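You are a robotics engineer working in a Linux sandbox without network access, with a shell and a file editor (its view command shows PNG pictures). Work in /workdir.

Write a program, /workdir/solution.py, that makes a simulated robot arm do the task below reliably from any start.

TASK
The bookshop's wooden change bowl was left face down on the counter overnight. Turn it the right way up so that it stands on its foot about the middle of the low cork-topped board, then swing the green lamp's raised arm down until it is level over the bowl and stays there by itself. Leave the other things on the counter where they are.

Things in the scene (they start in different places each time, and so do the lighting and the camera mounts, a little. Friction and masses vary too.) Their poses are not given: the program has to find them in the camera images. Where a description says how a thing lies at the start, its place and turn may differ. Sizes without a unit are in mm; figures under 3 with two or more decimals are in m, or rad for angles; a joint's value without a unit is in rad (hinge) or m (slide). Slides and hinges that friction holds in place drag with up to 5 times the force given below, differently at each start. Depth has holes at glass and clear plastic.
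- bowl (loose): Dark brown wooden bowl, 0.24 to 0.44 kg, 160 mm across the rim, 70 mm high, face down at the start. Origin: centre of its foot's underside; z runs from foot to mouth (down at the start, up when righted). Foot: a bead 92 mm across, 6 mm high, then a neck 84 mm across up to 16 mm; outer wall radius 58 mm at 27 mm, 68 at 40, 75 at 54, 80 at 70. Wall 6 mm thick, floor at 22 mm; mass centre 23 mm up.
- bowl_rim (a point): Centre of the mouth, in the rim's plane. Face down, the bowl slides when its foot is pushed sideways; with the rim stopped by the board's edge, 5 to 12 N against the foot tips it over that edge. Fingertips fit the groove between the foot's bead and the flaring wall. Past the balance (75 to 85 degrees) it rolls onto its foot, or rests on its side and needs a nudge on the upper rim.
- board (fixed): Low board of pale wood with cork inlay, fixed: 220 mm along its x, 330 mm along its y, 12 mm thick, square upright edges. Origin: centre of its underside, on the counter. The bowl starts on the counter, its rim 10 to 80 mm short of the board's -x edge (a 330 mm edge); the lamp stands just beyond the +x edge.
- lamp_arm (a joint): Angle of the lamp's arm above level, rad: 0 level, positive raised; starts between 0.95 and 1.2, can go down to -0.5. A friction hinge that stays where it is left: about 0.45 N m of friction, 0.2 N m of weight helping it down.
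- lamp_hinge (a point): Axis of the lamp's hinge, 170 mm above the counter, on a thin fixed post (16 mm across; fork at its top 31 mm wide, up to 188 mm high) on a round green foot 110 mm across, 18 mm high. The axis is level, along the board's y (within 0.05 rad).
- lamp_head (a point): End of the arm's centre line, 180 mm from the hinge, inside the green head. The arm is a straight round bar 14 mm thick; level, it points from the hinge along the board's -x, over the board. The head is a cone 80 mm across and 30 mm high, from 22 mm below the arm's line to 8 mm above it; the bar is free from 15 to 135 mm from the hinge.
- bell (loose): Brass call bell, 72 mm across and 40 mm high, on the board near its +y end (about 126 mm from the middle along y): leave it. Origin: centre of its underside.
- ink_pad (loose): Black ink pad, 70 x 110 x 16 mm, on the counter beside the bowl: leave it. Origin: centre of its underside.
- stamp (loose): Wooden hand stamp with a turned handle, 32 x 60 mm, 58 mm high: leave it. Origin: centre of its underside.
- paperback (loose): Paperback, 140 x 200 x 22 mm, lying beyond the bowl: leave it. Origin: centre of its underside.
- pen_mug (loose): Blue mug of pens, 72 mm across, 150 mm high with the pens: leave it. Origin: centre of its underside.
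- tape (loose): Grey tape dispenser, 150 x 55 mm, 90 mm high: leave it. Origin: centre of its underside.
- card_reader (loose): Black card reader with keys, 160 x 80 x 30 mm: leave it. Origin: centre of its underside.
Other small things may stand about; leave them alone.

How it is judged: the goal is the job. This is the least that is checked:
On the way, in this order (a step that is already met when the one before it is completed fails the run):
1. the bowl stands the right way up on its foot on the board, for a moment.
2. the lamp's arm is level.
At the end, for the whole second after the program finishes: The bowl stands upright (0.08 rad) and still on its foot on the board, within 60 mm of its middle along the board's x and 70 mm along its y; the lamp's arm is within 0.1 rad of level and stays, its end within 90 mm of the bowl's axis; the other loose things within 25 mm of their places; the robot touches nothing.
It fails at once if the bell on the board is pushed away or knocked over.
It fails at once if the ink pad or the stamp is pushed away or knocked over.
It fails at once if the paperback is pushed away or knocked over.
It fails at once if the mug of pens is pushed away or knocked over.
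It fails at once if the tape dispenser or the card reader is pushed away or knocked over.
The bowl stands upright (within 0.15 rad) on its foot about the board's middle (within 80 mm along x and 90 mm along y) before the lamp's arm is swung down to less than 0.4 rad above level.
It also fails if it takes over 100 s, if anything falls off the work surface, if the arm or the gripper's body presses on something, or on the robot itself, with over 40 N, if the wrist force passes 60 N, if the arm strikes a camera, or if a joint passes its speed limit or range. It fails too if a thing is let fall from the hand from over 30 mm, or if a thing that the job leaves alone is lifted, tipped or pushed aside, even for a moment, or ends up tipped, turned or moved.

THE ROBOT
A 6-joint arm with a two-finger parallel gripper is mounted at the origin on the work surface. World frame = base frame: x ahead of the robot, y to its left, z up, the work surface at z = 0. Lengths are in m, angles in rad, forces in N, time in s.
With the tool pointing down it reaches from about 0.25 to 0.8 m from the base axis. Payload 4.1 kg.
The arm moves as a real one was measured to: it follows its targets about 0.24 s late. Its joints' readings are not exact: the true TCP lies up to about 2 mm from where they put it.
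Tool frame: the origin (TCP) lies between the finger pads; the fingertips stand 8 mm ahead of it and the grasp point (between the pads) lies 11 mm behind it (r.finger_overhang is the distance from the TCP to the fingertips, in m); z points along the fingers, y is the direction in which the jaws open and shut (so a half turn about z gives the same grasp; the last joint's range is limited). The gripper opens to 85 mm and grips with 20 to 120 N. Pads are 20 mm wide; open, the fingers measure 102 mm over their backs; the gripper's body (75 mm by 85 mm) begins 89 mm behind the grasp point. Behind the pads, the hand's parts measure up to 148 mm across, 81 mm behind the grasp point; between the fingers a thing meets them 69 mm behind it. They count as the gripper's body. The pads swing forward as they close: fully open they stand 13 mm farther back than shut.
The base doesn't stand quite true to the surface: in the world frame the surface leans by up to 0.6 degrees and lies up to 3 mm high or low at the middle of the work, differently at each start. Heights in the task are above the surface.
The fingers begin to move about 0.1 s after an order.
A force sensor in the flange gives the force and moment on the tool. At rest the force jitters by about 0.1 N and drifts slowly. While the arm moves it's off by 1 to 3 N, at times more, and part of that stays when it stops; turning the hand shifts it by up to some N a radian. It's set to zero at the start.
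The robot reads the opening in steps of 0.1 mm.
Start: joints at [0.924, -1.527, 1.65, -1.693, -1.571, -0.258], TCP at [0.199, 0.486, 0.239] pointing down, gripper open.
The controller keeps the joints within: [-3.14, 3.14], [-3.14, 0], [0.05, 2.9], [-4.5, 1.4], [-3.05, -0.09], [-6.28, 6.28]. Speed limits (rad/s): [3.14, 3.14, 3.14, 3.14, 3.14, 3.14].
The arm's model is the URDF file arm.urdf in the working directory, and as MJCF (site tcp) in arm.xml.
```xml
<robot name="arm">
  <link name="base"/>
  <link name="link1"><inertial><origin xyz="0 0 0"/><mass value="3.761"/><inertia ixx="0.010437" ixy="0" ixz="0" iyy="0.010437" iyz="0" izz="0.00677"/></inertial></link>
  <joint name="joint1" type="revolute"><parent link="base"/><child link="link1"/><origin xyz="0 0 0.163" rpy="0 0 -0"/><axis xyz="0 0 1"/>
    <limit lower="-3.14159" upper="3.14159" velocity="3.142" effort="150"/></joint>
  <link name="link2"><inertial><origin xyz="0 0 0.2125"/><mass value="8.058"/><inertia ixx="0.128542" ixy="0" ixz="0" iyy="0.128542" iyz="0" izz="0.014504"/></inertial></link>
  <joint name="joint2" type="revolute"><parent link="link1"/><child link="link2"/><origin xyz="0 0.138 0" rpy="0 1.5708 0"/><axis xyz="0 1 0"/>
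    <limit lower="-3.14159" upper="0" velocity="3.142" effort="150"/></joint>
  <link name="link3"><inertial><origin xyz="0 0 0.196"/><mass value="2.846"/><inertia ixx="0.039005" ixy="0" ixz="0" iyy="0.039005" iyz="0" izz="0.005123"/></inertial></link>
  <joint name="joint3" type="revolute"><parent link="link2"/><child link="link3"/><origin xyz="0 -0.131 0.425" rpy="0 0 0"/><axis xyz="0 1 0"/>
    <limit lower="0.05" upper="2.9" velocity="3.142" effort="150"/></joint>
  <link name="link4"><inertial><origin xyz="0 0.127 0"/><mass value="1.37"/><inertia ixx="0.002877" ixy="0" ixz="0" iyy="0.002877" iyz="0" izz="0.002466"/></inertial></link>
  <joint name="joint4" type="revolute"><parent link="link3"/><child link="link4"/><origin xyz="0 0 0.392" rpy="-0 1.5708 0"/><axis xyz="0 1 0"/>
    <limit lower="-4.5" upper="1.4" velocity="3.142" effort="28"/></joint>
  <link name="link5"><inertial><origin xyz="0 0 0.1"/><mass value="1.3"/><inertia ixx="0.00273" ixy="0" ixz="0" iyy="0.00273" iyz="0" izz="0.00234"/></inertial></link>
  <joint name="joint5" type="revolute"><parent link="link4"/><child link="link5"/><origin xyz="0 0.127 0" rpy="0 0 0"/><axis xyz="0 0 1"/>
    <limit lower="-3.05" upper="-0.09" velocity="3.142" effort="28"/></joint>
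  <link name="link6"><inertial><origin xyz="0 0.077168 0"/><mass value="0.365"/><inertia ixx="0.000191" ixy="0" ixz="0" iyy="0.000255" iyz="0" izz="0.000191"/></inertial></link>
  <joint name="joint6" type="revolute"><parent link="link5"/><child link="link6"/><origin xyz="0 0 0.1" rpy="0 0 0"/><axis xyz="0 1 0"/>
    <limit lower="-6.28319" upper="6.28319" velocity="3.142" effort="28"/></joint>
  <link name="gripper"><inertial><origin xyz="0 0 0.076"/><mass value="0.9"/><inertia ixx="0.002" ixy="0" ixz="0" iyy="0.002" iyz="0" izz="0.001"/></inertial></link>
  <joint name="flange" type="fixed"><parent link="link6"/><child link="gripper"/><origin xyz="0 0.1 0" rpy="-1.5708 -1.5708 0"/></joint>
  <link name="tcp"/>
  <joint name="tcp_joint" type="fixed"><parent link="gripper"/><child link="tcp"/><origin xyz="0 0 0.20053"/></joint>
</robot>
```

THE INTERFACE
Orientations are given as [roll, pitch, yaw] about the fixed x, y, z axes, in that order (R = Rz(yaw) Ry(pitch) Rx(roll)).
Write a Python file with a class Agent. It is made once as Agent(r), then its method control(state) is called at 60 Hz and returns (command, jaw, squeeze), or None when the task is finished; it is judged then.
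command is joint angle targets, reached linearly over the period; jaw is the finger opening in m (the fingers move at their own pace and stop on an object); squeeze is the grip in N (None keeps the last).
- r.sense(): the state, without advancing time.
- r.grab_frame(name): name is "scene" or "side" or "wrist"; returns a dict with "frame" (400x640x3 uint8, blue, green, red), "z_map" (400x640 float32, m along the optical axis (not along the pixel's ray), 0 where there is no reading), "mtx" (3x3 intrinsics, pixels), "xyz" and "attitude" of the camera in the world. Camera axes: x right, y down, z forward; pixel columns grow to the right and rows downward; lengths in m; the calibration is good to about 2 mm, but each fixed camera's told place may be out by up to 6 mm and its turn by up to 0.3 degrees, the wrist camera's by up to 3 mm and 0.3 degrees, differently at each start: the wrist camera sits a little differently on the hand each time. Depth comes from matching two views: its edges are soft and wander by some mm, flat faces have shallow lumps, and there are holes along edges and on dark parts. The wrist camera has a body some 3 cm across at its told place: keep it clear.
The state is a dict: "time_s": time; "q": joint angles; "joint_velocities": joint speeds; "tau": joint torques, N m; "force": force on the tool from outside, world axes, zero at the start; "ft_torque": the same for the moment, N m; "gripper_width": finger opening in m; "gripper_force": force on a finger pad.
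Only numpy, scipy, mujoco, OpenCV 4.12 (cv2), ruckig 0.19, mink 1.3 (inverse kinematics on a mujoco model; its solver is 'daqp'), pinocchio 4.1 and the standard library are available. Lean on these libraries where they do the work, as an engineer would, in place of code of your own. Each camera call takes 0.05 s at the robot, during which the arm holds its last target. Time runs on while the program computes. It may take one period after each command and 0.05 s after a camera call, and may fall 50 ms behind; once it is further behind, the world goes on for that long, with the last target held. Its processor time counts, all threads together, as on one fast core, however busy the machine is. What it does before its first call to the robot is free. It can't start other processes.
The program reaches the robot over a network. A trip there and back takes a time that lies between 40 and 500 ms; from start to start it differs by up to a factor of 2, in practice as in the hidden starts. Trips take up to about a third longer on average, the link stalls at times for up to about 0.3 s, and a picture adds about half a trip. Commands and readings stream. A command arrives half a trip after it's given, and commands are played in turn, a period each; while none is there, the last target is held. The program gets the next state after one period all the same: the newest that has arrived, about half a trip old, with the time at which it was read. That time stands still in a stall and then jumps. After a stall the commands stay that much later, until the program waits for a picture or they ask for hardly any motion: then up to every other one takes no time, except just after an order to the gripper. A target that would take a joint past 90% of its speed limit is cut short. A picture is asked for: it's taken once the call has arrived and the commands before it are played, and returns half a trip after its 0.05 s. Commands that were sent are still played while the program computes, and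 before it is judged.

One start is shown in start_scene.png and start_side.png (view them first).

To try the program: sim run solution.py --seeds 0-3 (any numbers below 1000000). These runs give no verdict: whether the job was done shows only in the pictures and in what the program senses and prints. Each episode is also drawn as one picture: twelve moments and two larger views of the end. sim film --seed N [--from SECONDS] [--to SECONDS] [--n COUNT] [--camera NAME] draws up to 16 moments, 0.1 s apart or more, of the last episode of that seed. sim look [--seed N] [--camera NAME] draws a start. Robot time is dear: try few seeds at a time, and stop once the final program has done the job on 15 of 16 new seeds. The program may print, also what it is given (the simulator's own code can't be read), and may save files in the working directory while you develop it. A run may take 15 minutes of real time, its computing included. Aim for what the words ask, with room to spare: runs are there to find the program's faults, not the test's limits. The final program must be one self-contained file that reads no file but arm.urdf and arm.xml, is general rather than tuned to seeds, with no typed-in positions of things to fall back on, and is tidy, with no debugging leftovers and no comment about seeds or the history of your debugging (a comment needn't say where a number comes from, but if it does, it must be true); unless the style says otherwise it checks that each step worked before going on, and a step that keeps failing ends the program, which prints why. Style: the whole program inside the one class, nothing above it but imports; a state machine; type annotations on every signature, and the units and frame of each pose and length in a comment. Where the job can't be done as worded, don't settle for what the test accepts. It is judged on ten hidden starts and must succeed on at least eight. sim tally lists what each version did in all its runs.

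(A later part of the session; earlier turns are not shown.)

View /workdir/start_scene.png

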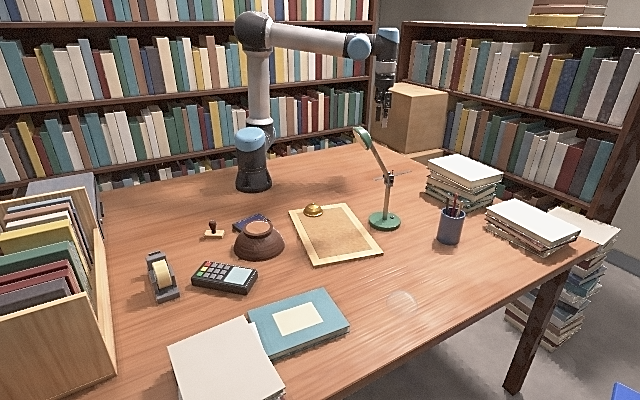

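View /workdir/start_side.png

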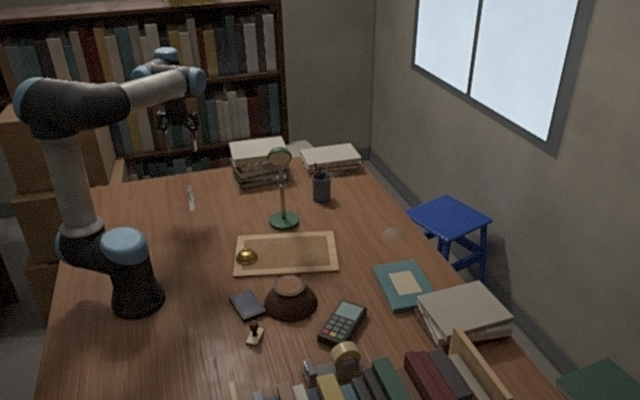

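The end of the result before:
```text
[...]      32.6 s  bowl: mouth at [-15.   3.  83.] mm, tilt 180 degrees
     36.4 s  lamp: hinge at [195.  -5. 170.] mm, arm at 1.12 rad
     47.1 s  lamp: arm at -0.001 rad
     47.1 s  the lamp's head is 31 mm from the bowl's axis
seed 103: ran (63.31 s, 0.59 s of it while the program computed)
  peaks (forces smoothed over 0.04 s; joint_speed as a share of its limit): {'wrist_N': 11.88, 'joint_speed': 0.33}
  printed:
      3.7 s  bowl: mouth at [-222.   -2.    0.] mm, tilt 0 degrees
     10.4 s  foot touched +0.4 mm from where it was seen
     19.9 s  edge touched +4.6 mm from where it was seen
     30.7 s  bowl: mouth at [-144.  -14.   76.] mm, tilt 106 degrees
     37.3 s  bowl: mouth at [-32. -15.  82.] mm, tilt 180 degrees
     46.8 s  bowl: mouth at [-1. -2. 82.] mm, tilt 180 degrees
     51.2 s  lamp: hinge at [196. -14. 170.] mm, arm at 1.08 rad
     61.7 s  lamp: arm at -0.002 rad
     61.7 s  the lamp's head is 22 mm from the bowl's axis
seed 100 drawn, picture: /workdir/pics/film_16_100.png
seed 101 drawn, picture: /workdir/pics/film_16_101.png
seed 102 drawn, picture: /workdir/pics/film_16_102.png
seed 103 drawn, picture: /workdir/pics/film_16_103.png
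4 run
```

```bash
cd /workdir; cat > dev/mont.py <<'E'
import cv2,numpy as np,sys,glob
rows=[]
for s in sys.argv[1:]:
    im=cv2.imread(sorted(glob.glob(f'pics/film_*_{s}.png'))[-1])
    a=im[85:215,20:290];b=im[535:665,920:1190]
    up=lambda x:cv2.resize(x,(540,260),interpolation=cv2.INTER_CUBIC)
    rows.append(np.hstack([up(a),up(b),up(cv2.convertScaleAbs(cv2.absdiff(a,b),alpha=3)),cv2.resize(im[675:,:600],(347,260))]))
cv2.imwrite('dev/a.png',np.vstack(rows))
E
python3 dev/mont.py 100 101 102 103
```

View /workdir/dev/a.png

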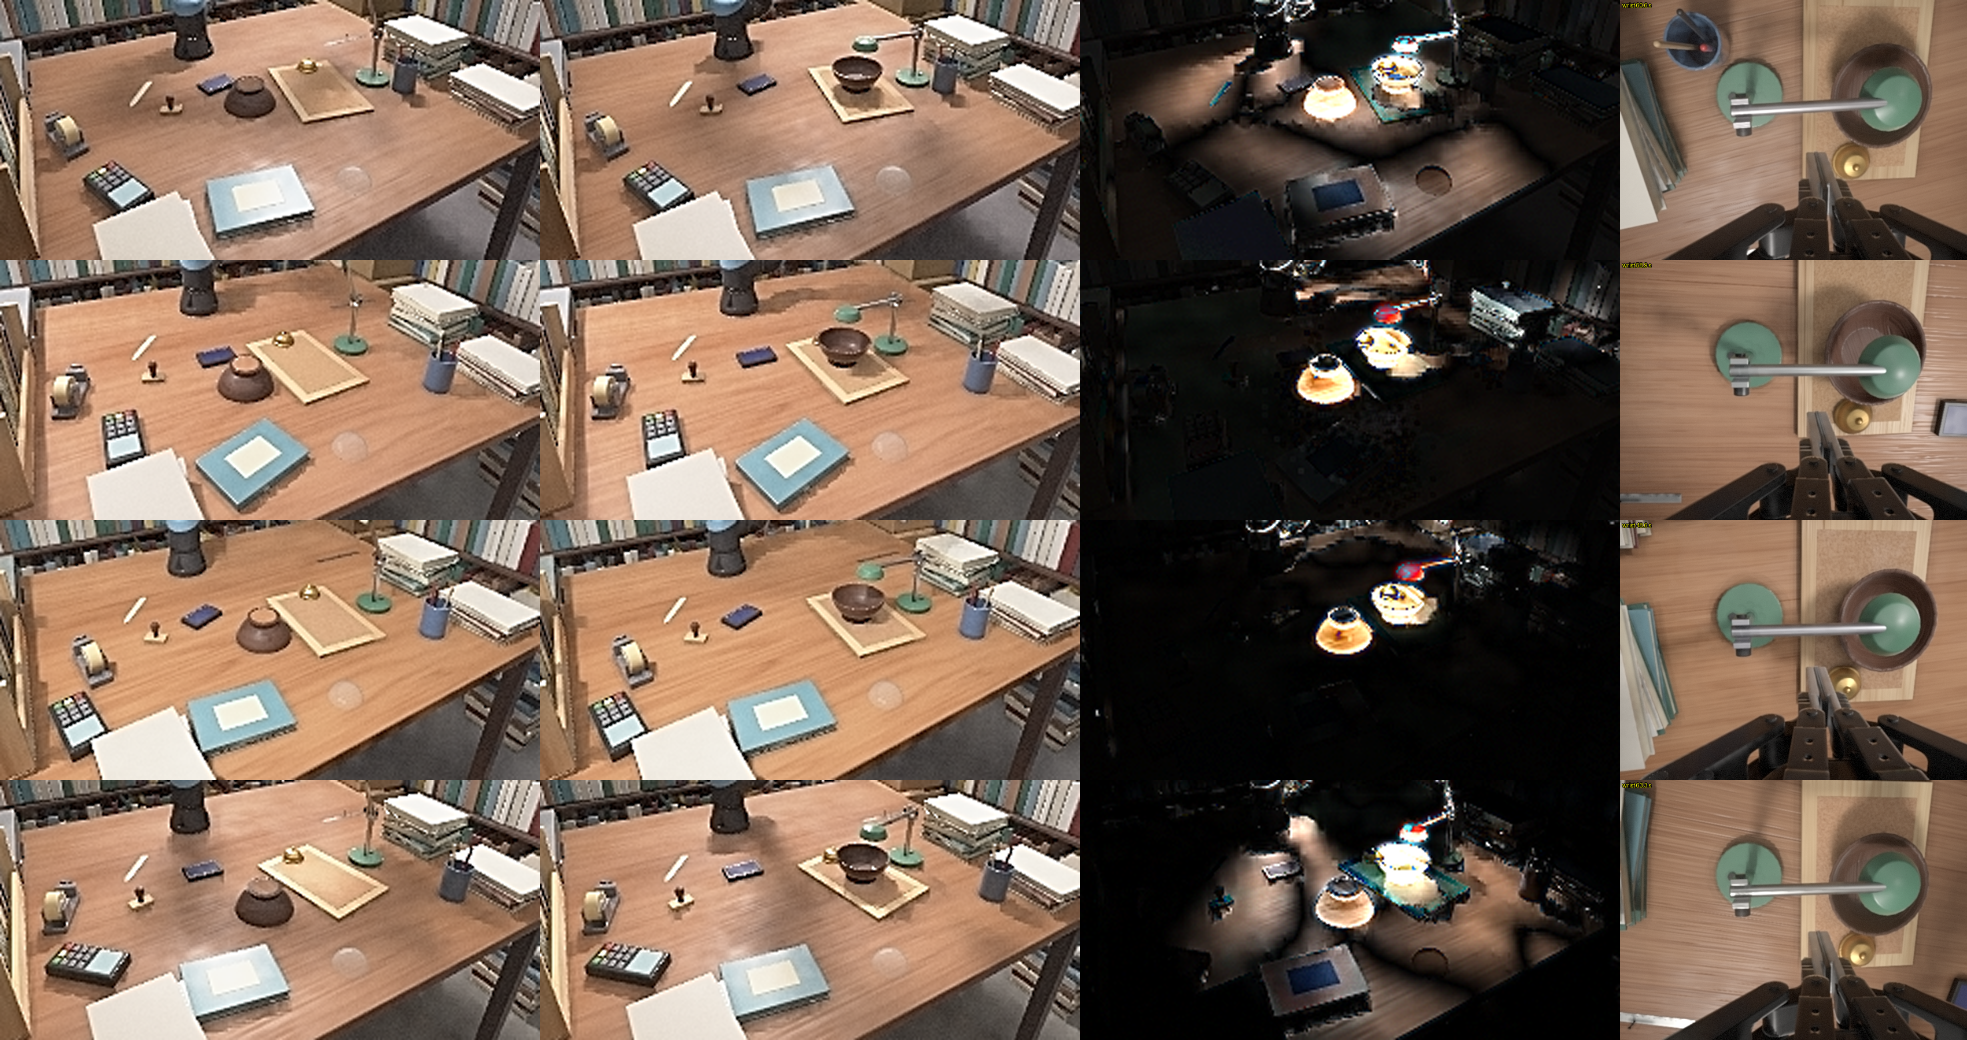

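```bash
cd /workdir; sim run solution.py --seeds 104-107 | grep -Ev ' s  (measure|touch|slide|tip|inspect|done|find_lamp|check_lamp)$|printed|drawn'; python3 dev/mont.py 104 105 106 107
```

View /workdir/dev/a.png

```text
seed 104: ran (63.89 s, 0.68 s of it while the program computed)
  peaks (forces smoothed over 0.04 s; joint_speed as a share of its limit): {'wrist_N': 11.43, 'joint_speed': 0.34}
      3.9 s  bowl: mouth at [-225.   16.   -0.] mm, tilt 1 degrees
     11.8 s  foot touched -4.9 mm from where it was seen
     20.9 s  edge touched +3.0 mm from where it was seen
     31.6 s  bowl: mouth at [-152.   16.   74.] mm, tilt 106 degrees
     31.6 s  nudge
     38.3 s  bowl: mouth at [-43.   6.  81.] mm, tilt 179 degrees
     38.3 s  centre
     48.1 s  bowl: mouth at [-2.  2. 81.] mm, tilt 180 degrees
     52.0 s  lamp: hinge at [192.   7. 170.] mm, arm at 1.02 rad
     52.0 s  lower_lamp
     62.3 s  lamp: arm at -0.010 rad
     62.3 s  the lamp's head is 14 mm from the bowl's axis
seed 105: ran (63.11 s, 0.67 s of it while the program computed)
  peaks (forces smoothed over 0.04 s; joint_speed as a share of its limit): {'wrist_N': 10.28, 'joint_speed': 0.41}
      3.9 s  bowl: mouth at [-264.   18.    0.] mm, tilt 1 degrees
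     10.4 s  foot touched +0.3 mm from where it was seen
     21.0 s  edge touched +4.7 mm from where it was seen
     31.7 s  bowl: mouth at [-144.  -13.   75.] mm, tilt 106 degrees
     31.7 s  nudge
     38.3 s  bowl: mouth at [-11. -27.  82.] mm, tilt 180 degrees
     38.3 s  centre
     47.6 s  bowl: mouth at [-0. -1. 82.] mm, tilt 180 degrees
     51.5 s  lamp: hinge at [192.   1. 170.] mm, arm at 1.01 rad
     51.5 s  lower_lamp
     61.6 s  lamp: arm at +0.001 rad
     61.6 s  the lamp's head is 14 mm from the bowl's axis
seed 106: ran (60.78 s, 0.62 s of it while the program computed)
  peaks (forces smoothed over 0.04 s; joint_speed as a share of its limit): {'wrist_N': 12.74, 'joint_speed': 0.35}
      3.8 s  bowl: mouth at [-225.  -13.   -0.] mm, tilt 0 degrees
     10.8 s  foot touched -1.8 mm from where it was seen
     17.3 s  edge touched +2.4 mm from where it was seen
     28.1 s  bowl: mouth at [-148.  -23.   75.] mm, tilt 106 degrees
     28.1 s  nudge
     34.6 s  bowl: mouth at [-38. -14.  82.] mm, tilt 179 degrees
     34.6 s  centre
     44.2 s  bowl: mouth at [-1. -6. 82.] mm, tilt 180 degrees
     48.1 s  lamp: hinge at [195. -13. 170.] mm, arm at 1.20 rad
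     48.1 s  lower_lamp
     59.2 s  lamp: arm at +0.006 rad
     59.2 s  the lamp's head is 23 mm from the bowl's axis
seed 107: ran (62.42 s, 0.63 s of it while the program computed)
  peaks (forces smoothed over 0.04 s; joint_speed as a share of its limit): {'wrist_N': 10.99, 'joint_speed': 0.36}
      3.6 s  bowl: mouth at [-259.   15.    0.] mm, tilt 1 degrees
      9.9 s  foot touched +1.3 mm from where it was seen
     19.4 s  edge touched +1.7 mm from where it was seen
     30.1 s  bowl: mouth at [-143.  -25.   75.] mm, tilt 106 degrees
     30.1 s  nudge
     36.8 s  bowl: mouth at [-34.  -6.  82.] mm, tilt 180 degrees
     36.8 s  centre
     46.3 s  bowl: mouth at [-1. -4. 82.] mm, tilt 180 degrees
     50.2 s  lamp: hinge at [192. -18. 170.] mm, arm at 1.12 rad
     50.2 s  lower_lamp
     60.9 s  lamp: arm at +0.023 rad
     60.9 s  the lamp's head is 21 mm from the bowl's axis
4 run
```

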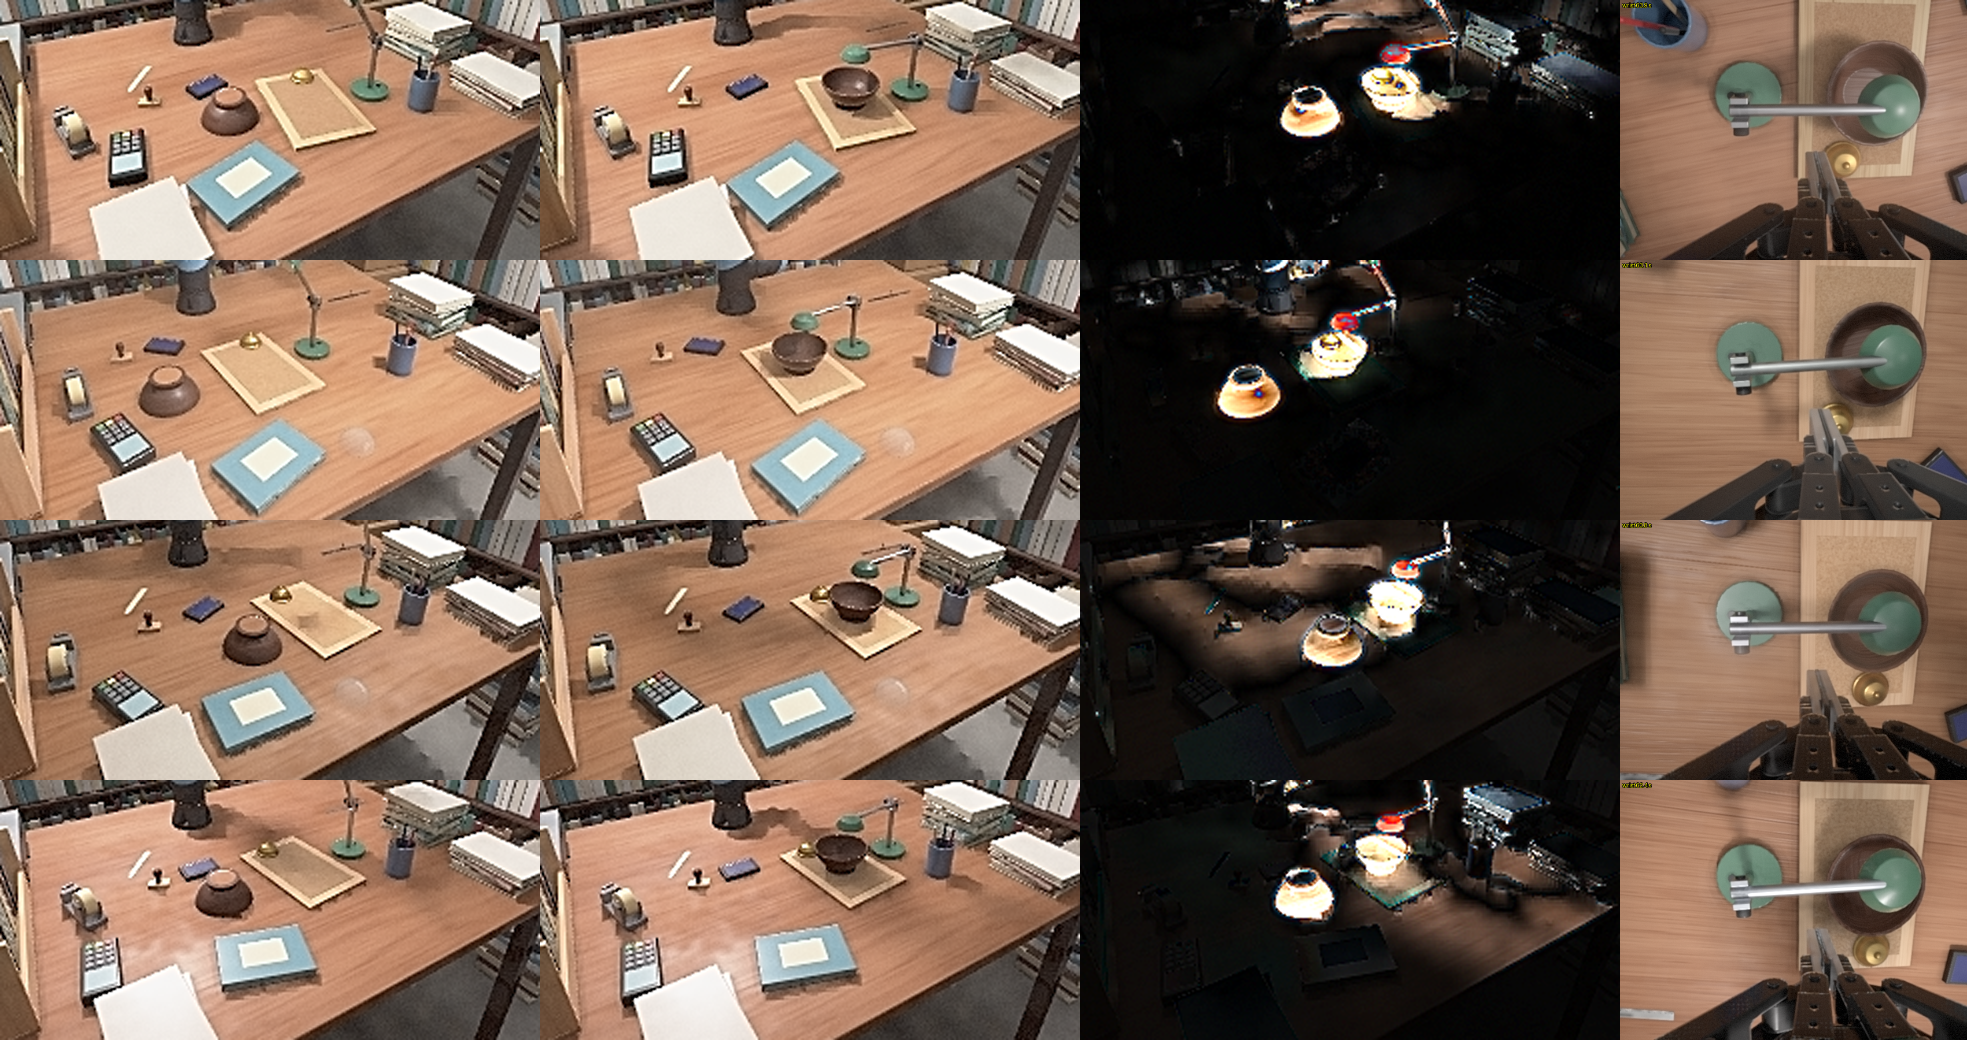

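```bash
cd /workdir; for r in 108-111 112-115; do sim run solution.py --seeds $r | grep -Ev ' s  (measure|touch|slide|tip|inspect|done|find_lamp|check_lamp)$|printed|drawn'; done; python3 dev/mont.py 108 109 110 111; cp dev/a.png dev/b.png; python3 dev/mont.py 112 113 114 115; sim tally solution.py | tail -30
```

View /workdir/dev/b.png

View /workdir/dev/a.png

```text
seed 108: ran (61.97 s, 0.66 s of it while the program computed)
  peaks (forces smoothed over 0.04 s; joint_speed as a share of its limit): {'wrist_N': 15.83, 'joint_speed': 0.37}
      3.8 s  bowl: mouth at [-239.    5.   -0.] mm, tilt 1 degrees
     10.9 s  foot touched -2.1 mm from where it was seen
     20.0 s  edge touched +2.3 mm from where it was seen
     30.7 s  bowl: mouth at [-149.  -10.   74.] mm, tilt 106 degrees
     30.7 s  nudge
     37.3 s  bowl: mouth at [-20.   8.  81.] mm, tilt 180 degrees
     37.3 s  centre
     46.4 s  bowl: mouth at [-1.  2. 81.] mm, tilt 179 degrees
     50.3 s  lamp: hinge at [189. -14. 170.] mm, arm at 1.01 rad
     50.3 s  lower_lamp
     60.4 s  lamp: arm at +0.000 rad
     60.4 s  the lamp's head is 26 mm from the bowl's axis
seed 109: ran (63.59 s, 0.67 s of it while the program computed)
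  peaks (forces smoothed over 0.04 s; joint_speed as a share of its limit): {'wrist_N': 13.58, 'joint_speed': 0.33}
      3.8 s  bowl: mouth at [-217.   17.    0.] mm, tilt 0 degrees
     10.8 s  foot touched -1.6 mm from where it was seen
     20.8 s  edge touched +7.4 mm from where it was seen
     31.6 s  bowl: mouth at [-149.   18.   75.] mm, tilt 106 degrees
     31.6 s  nudge
     38.1 s  bowl: mouth at [-37.   8.  82.] mm, tilt 180 degrees
     38.1 s  centre
     47.5 s  bowl: mouth at [-1.  4. 82.] mm, tilt 179 degrees
     51.5 s  lamp: hinge at [194.  13. 170.] mm, arm at 1.11 rad
     51.5 s  lower_lamp
     62.0 s  lamp: arm at -0.012 rad
     62.0 s  the lamp's head is 17 mm from the bowl's axis
seed 110: ran (63.17 s, 0.66 s of it while the program computed)
  peaks (forces smoothed over 0.04 s; joint_speed as a share of its limit): {'wrist_N': 11.83, 'joint_speed': 0.37}
      3.8 s  bowl: mouth at [-264.   -2.    0.] mm, tilt 0 degrees
     10.7 s  foot touched -1.4 mm from where it was seen
     20.1 s  edge touched +2.3 mm from where it was seen
     31.0 s  bowl: mouth at [-146.   -4.   75.] mm, tilt 106 degrees
     31.0 s  nudge
     37.5 s  bowl: mouth at [-38.  -7.  82.] mm, tilt 180 degrees
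     37.5 s  centre
     47.0 s  bowl: mouth at [-1. -0. 82.] mm, tilt 179 degrees
     50.9 s  lamp: hinge at [189.   9. 170.] mm, arm at 1.14 rad
     50.9 s  lower_lamp
     61.6 s  lamp: arm at +0.004 rad
     61.6 s  the lamp's head is 12 mm from the bowl's axis
seed 111: ran (59.93 s, 0.67 s of it while the program computed)
  peaks (forces smoothed over 0.04 s; joint_speed as a share of its limit): {'wrist_N': 9.75, 'joint_speed': 0.35}
      3.9 s  bowl: mouth at [-254.  -15.    0.] mm, tilt 1 degrees
     10.2 s  foot touched +1.7 mm from where it was seen
     17.3 s  edge touched +1.8 mm from where it was seen
     28.0 s  bowl: mouth at [-152.  -27.   76.] mm, tilt 106 degrees
     28.0 s  nudge
     34.6 s  bowl: mouth at [-41. -21.  83.] mm, tilt 180 degrees
     34.6 s  centre
     44.1 s  bowl: mouth at [-2. -3. 83.] mm, tilt 180 degrees
     48.3 s  lamp: hinge at [196. -16. 170.] mm, arm at 0.99 rad
     48.3 s  lower_lamp
     58.4 s  lamp: arm at +0.012 rad
     58.4 s  the lamp's head is 27 mm from the bowl's axis
4 run
seed 112: ran (62.41 s, 0.69 s of it while the program computed)
  peaks (forces smoothed over 0.04 s; joint_speed as a share of its limit): {'wrist_N': 9.86, 'joint_speed': 0.33}
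      3.6 s  bowl: mouth at [-238.   -6.    0.] mm, tilt 0 degrees
     10.3 s  foot touched -0.3 mm from where it was seen
     19.6 s  edge touched +4.1 mm from where it was seen
     30.5 s  bowl: mouth at [-145.   -3.   75.] mm, tilt 106 degrees
     30.5 s  nudge
     37.1 s  bowl: mouth at [-18. -28.  82.] mm, tilt 180 degrees
     37.1 s  centre
     46.5 s  bowl: mouth at [-1. -4. 82.] mm, tilt 180 degrees
     50.4 s  lamp: hinge at [194.   3. 170.] mm, arm at 1.10 rad
     50.4 s  lower_lamp
     60.9 s  lamp: arm at +0.003 rad
     60.9 s  the lamp's head is 16 mm from the bowl's axis
seed 113: ran (59.88 s, 0.66 s of it while the program computed)
  peaks (forces smoothed over 0.04 s; joint_speed as a share of its limit): {'wrist_N': 9.48, 'joint_speed': 0.36}
      3.8 s  bowl: mouth at [-209.  -21.   -0.] mm, tilt 0 degrees
     10.6 s  foot touched -1.7 mm from where it was seen
     17.2 s  edge touched +4.5 mm from where it was seen
     27.9 s  bowl: mouth at [-150.  -26.   75.] mm, tilt 106 degrees
     27.9 s  nudge
     34.4 s  bowl: mouth at [-22. -39.  82.] mm, tilt 180 degrees
     34.4 s  centre
     44.0 s  bowl: mouth at [-1.  1. 82.] mm, tilt 179 degrees
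     47.9 s  lamp: hinge at [192.  -7. 170.] mm, arm at 1.10 rad
     47.9 s  lower_lamp
     58.4 s  lamp: arm at -0.011 rad
     58.4 s  the lamp's head is 12 mm from the bowl's axis
seed 114: ran (59.95 s, 0.68 s of it while the program computed)
  peaks (forces smoothed over 0.04 s; joint_speed as a share of its limit): {'wrist_N': 10.21, 'joint_speed': 0.37}
      3.8 s  bowl: mouth at [-248.   -8.    0.] mm, tilt 1 degrees
     10.3 s  foot touched +0.8 mm from where it was seen
     17.1 s  edge touched +1.5 mm from where it was seen
     27.9 s  bowl: mouth at [-143.  -16.   75.] mm, tilt 106 degrees
     27.9 s  nudge
     34.5 s  bowl: mouth at [-22.  11.  82.] mm, tilt 180 degrees
     34.5 s  centre
     43.6 s  bowl: mouth at [-2.  6. 82.] mm, tilt 179 degrees
     47.5 s  lamp: hinge at [190.  -7. 170.] mm, arm at 1.19 rad
     47.5 s  lower_lamp
     58.4 s  lamp: arm at +0.010 rad
     58.4 s  the lamp's head is 17 mm from the bowl's axis
seed 115: ran (60.18 s, 0.59 s of it while the program computed)
  peaks (forces smoothed over 0.04 s; joint_speed as a share of its limit): {'wrist_N': 12.68, 'joint_speed': 0.34}
      3.8 s  bowl: mouth at [-211.   16.    0.] mm, tilt 0 degrees
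      9.3 s  foot touched +4.4 mm from where it was seen
     17.9 s  edge touched +2.8 mm from where it was seen
     28.6 s  bowl: mouth at [-142.   11.   76.] mm, tilt 106 degrees
     28.6 s  nudge
     35.2 s  bowl: mouth at [-10.  23.  83.] mm, tilt 180 degrees
     35.2 s  centre
     44.4 s  bowl: mouth at [ 0. -7. 83.] mm, tilt 180 degrees
     48.3 s  lamp: hinge at [193.   9. 170.] mm, arm at 1.03 rad
     48.3 s  lower_lamp
     58.6 s  lamp: arm at -0.001 rad
     58.6 s  the lamp's head is 15 mm from the bowl's axis
4 run
version 1, dev/probe.py: 1 runs, on seeds 1; peak wrist force 1 N, highest fall 0 mm, largest shift of a thing to be left alone 0 mm
version 2, dev/wrap.py: 8 runs, on seeds 1-7; peak wrist force 16 N, highest fall 14 mm, largest shift of a thing to be left alone 0 mm
version 3, dev/shove.py: 2 runs, on seeds 8; peak wrist force 15 N, highest fall 8 mm, largest shift of a thing to be left alone 0 mm
version 4, dev/jam.py: 1 runs, on seeds 9; peak wrist force 11 N, highest fall 8 mm, largest shift of a thing to be left alone 0 mm
version 5, solution.py as it stands: 16 runs, on seeds 100-115; peak wrist force 20 N, highest fall 14 mm, largest shift of a thing to be left alone 0 mm
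```

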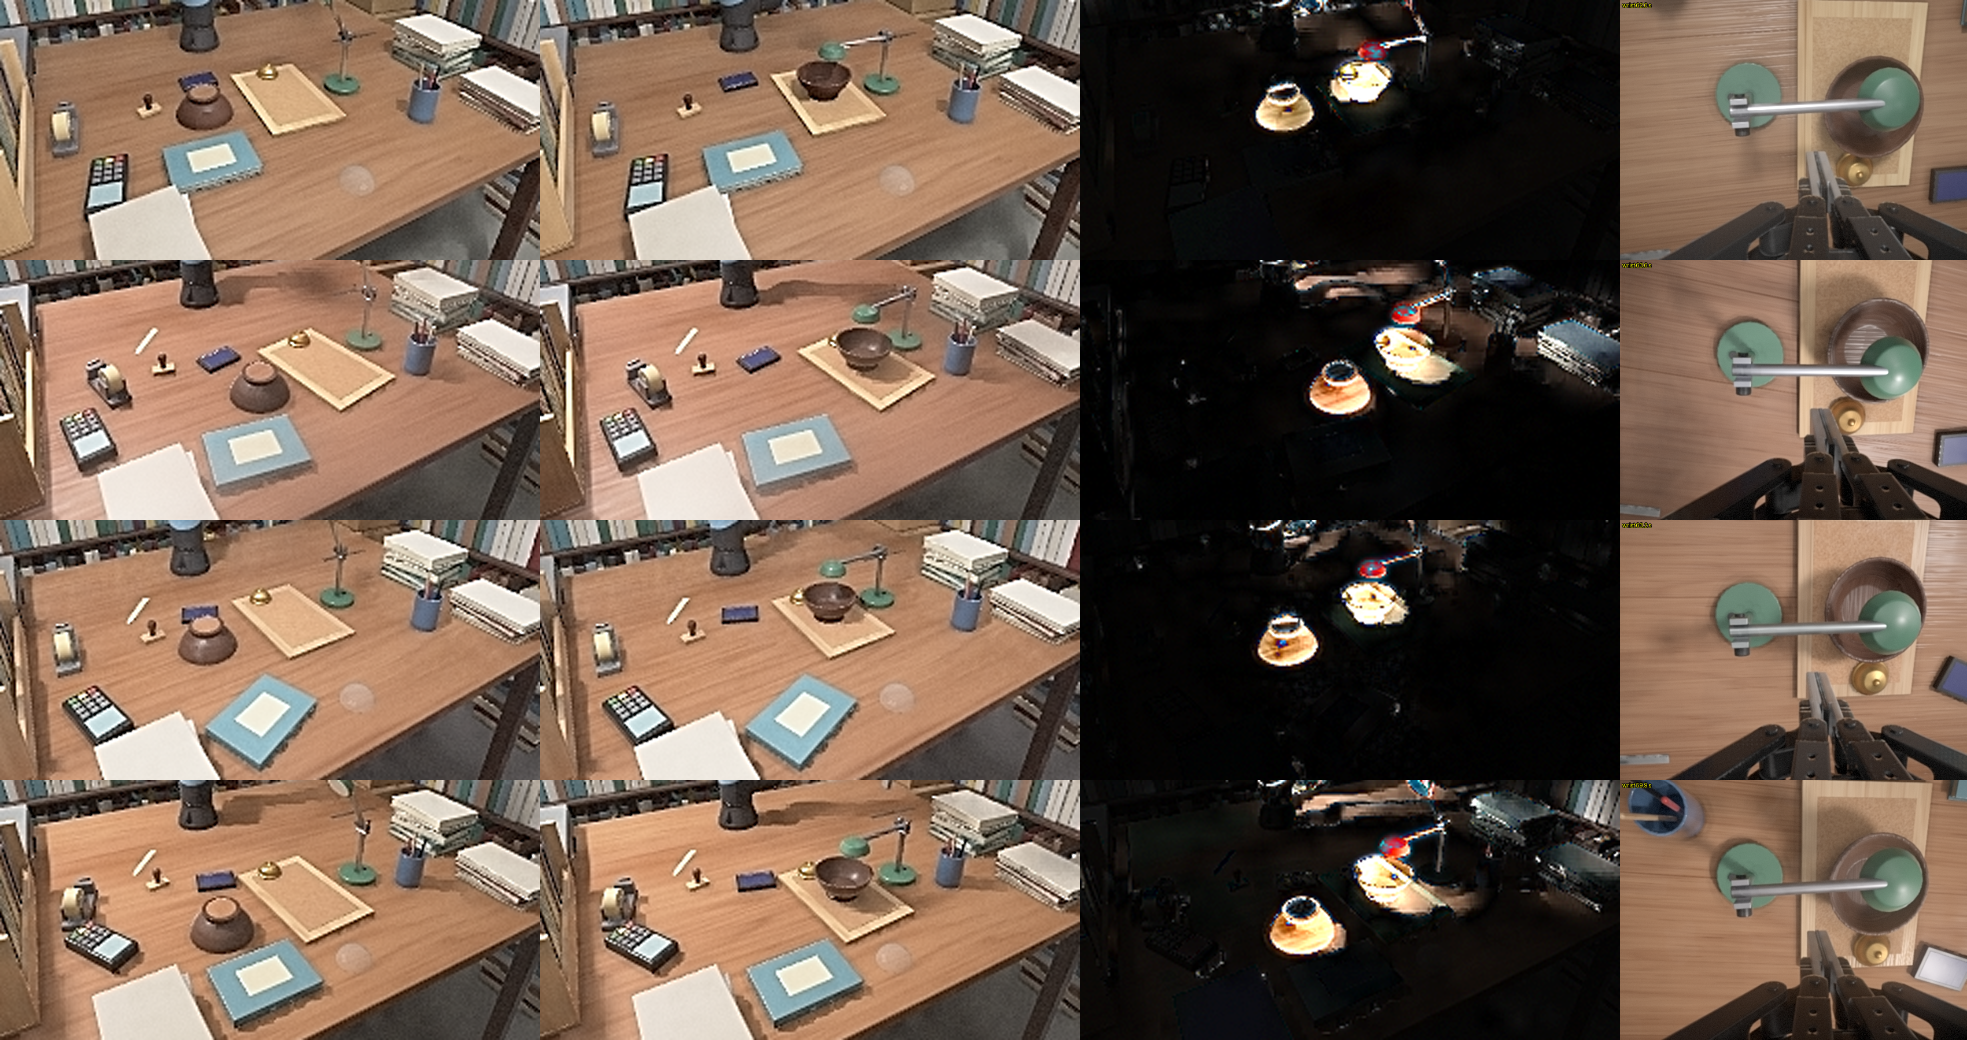

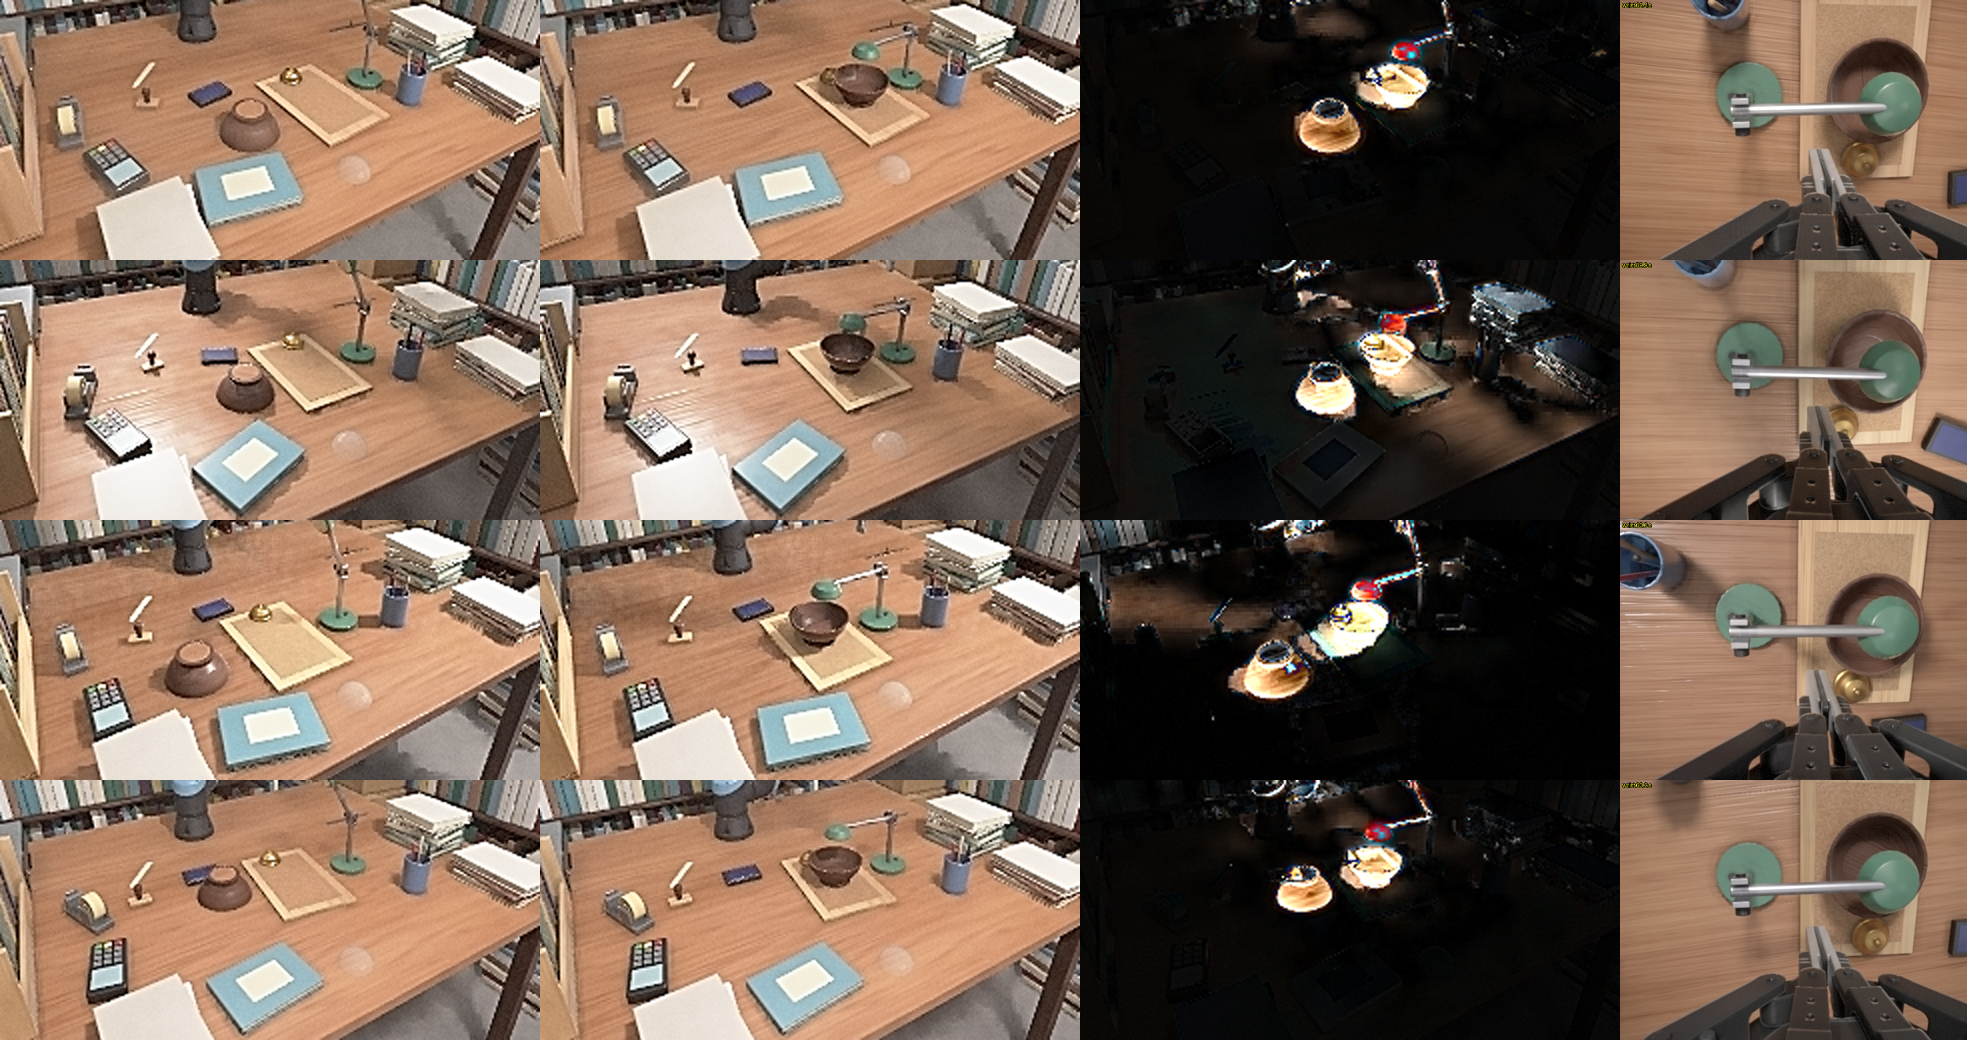

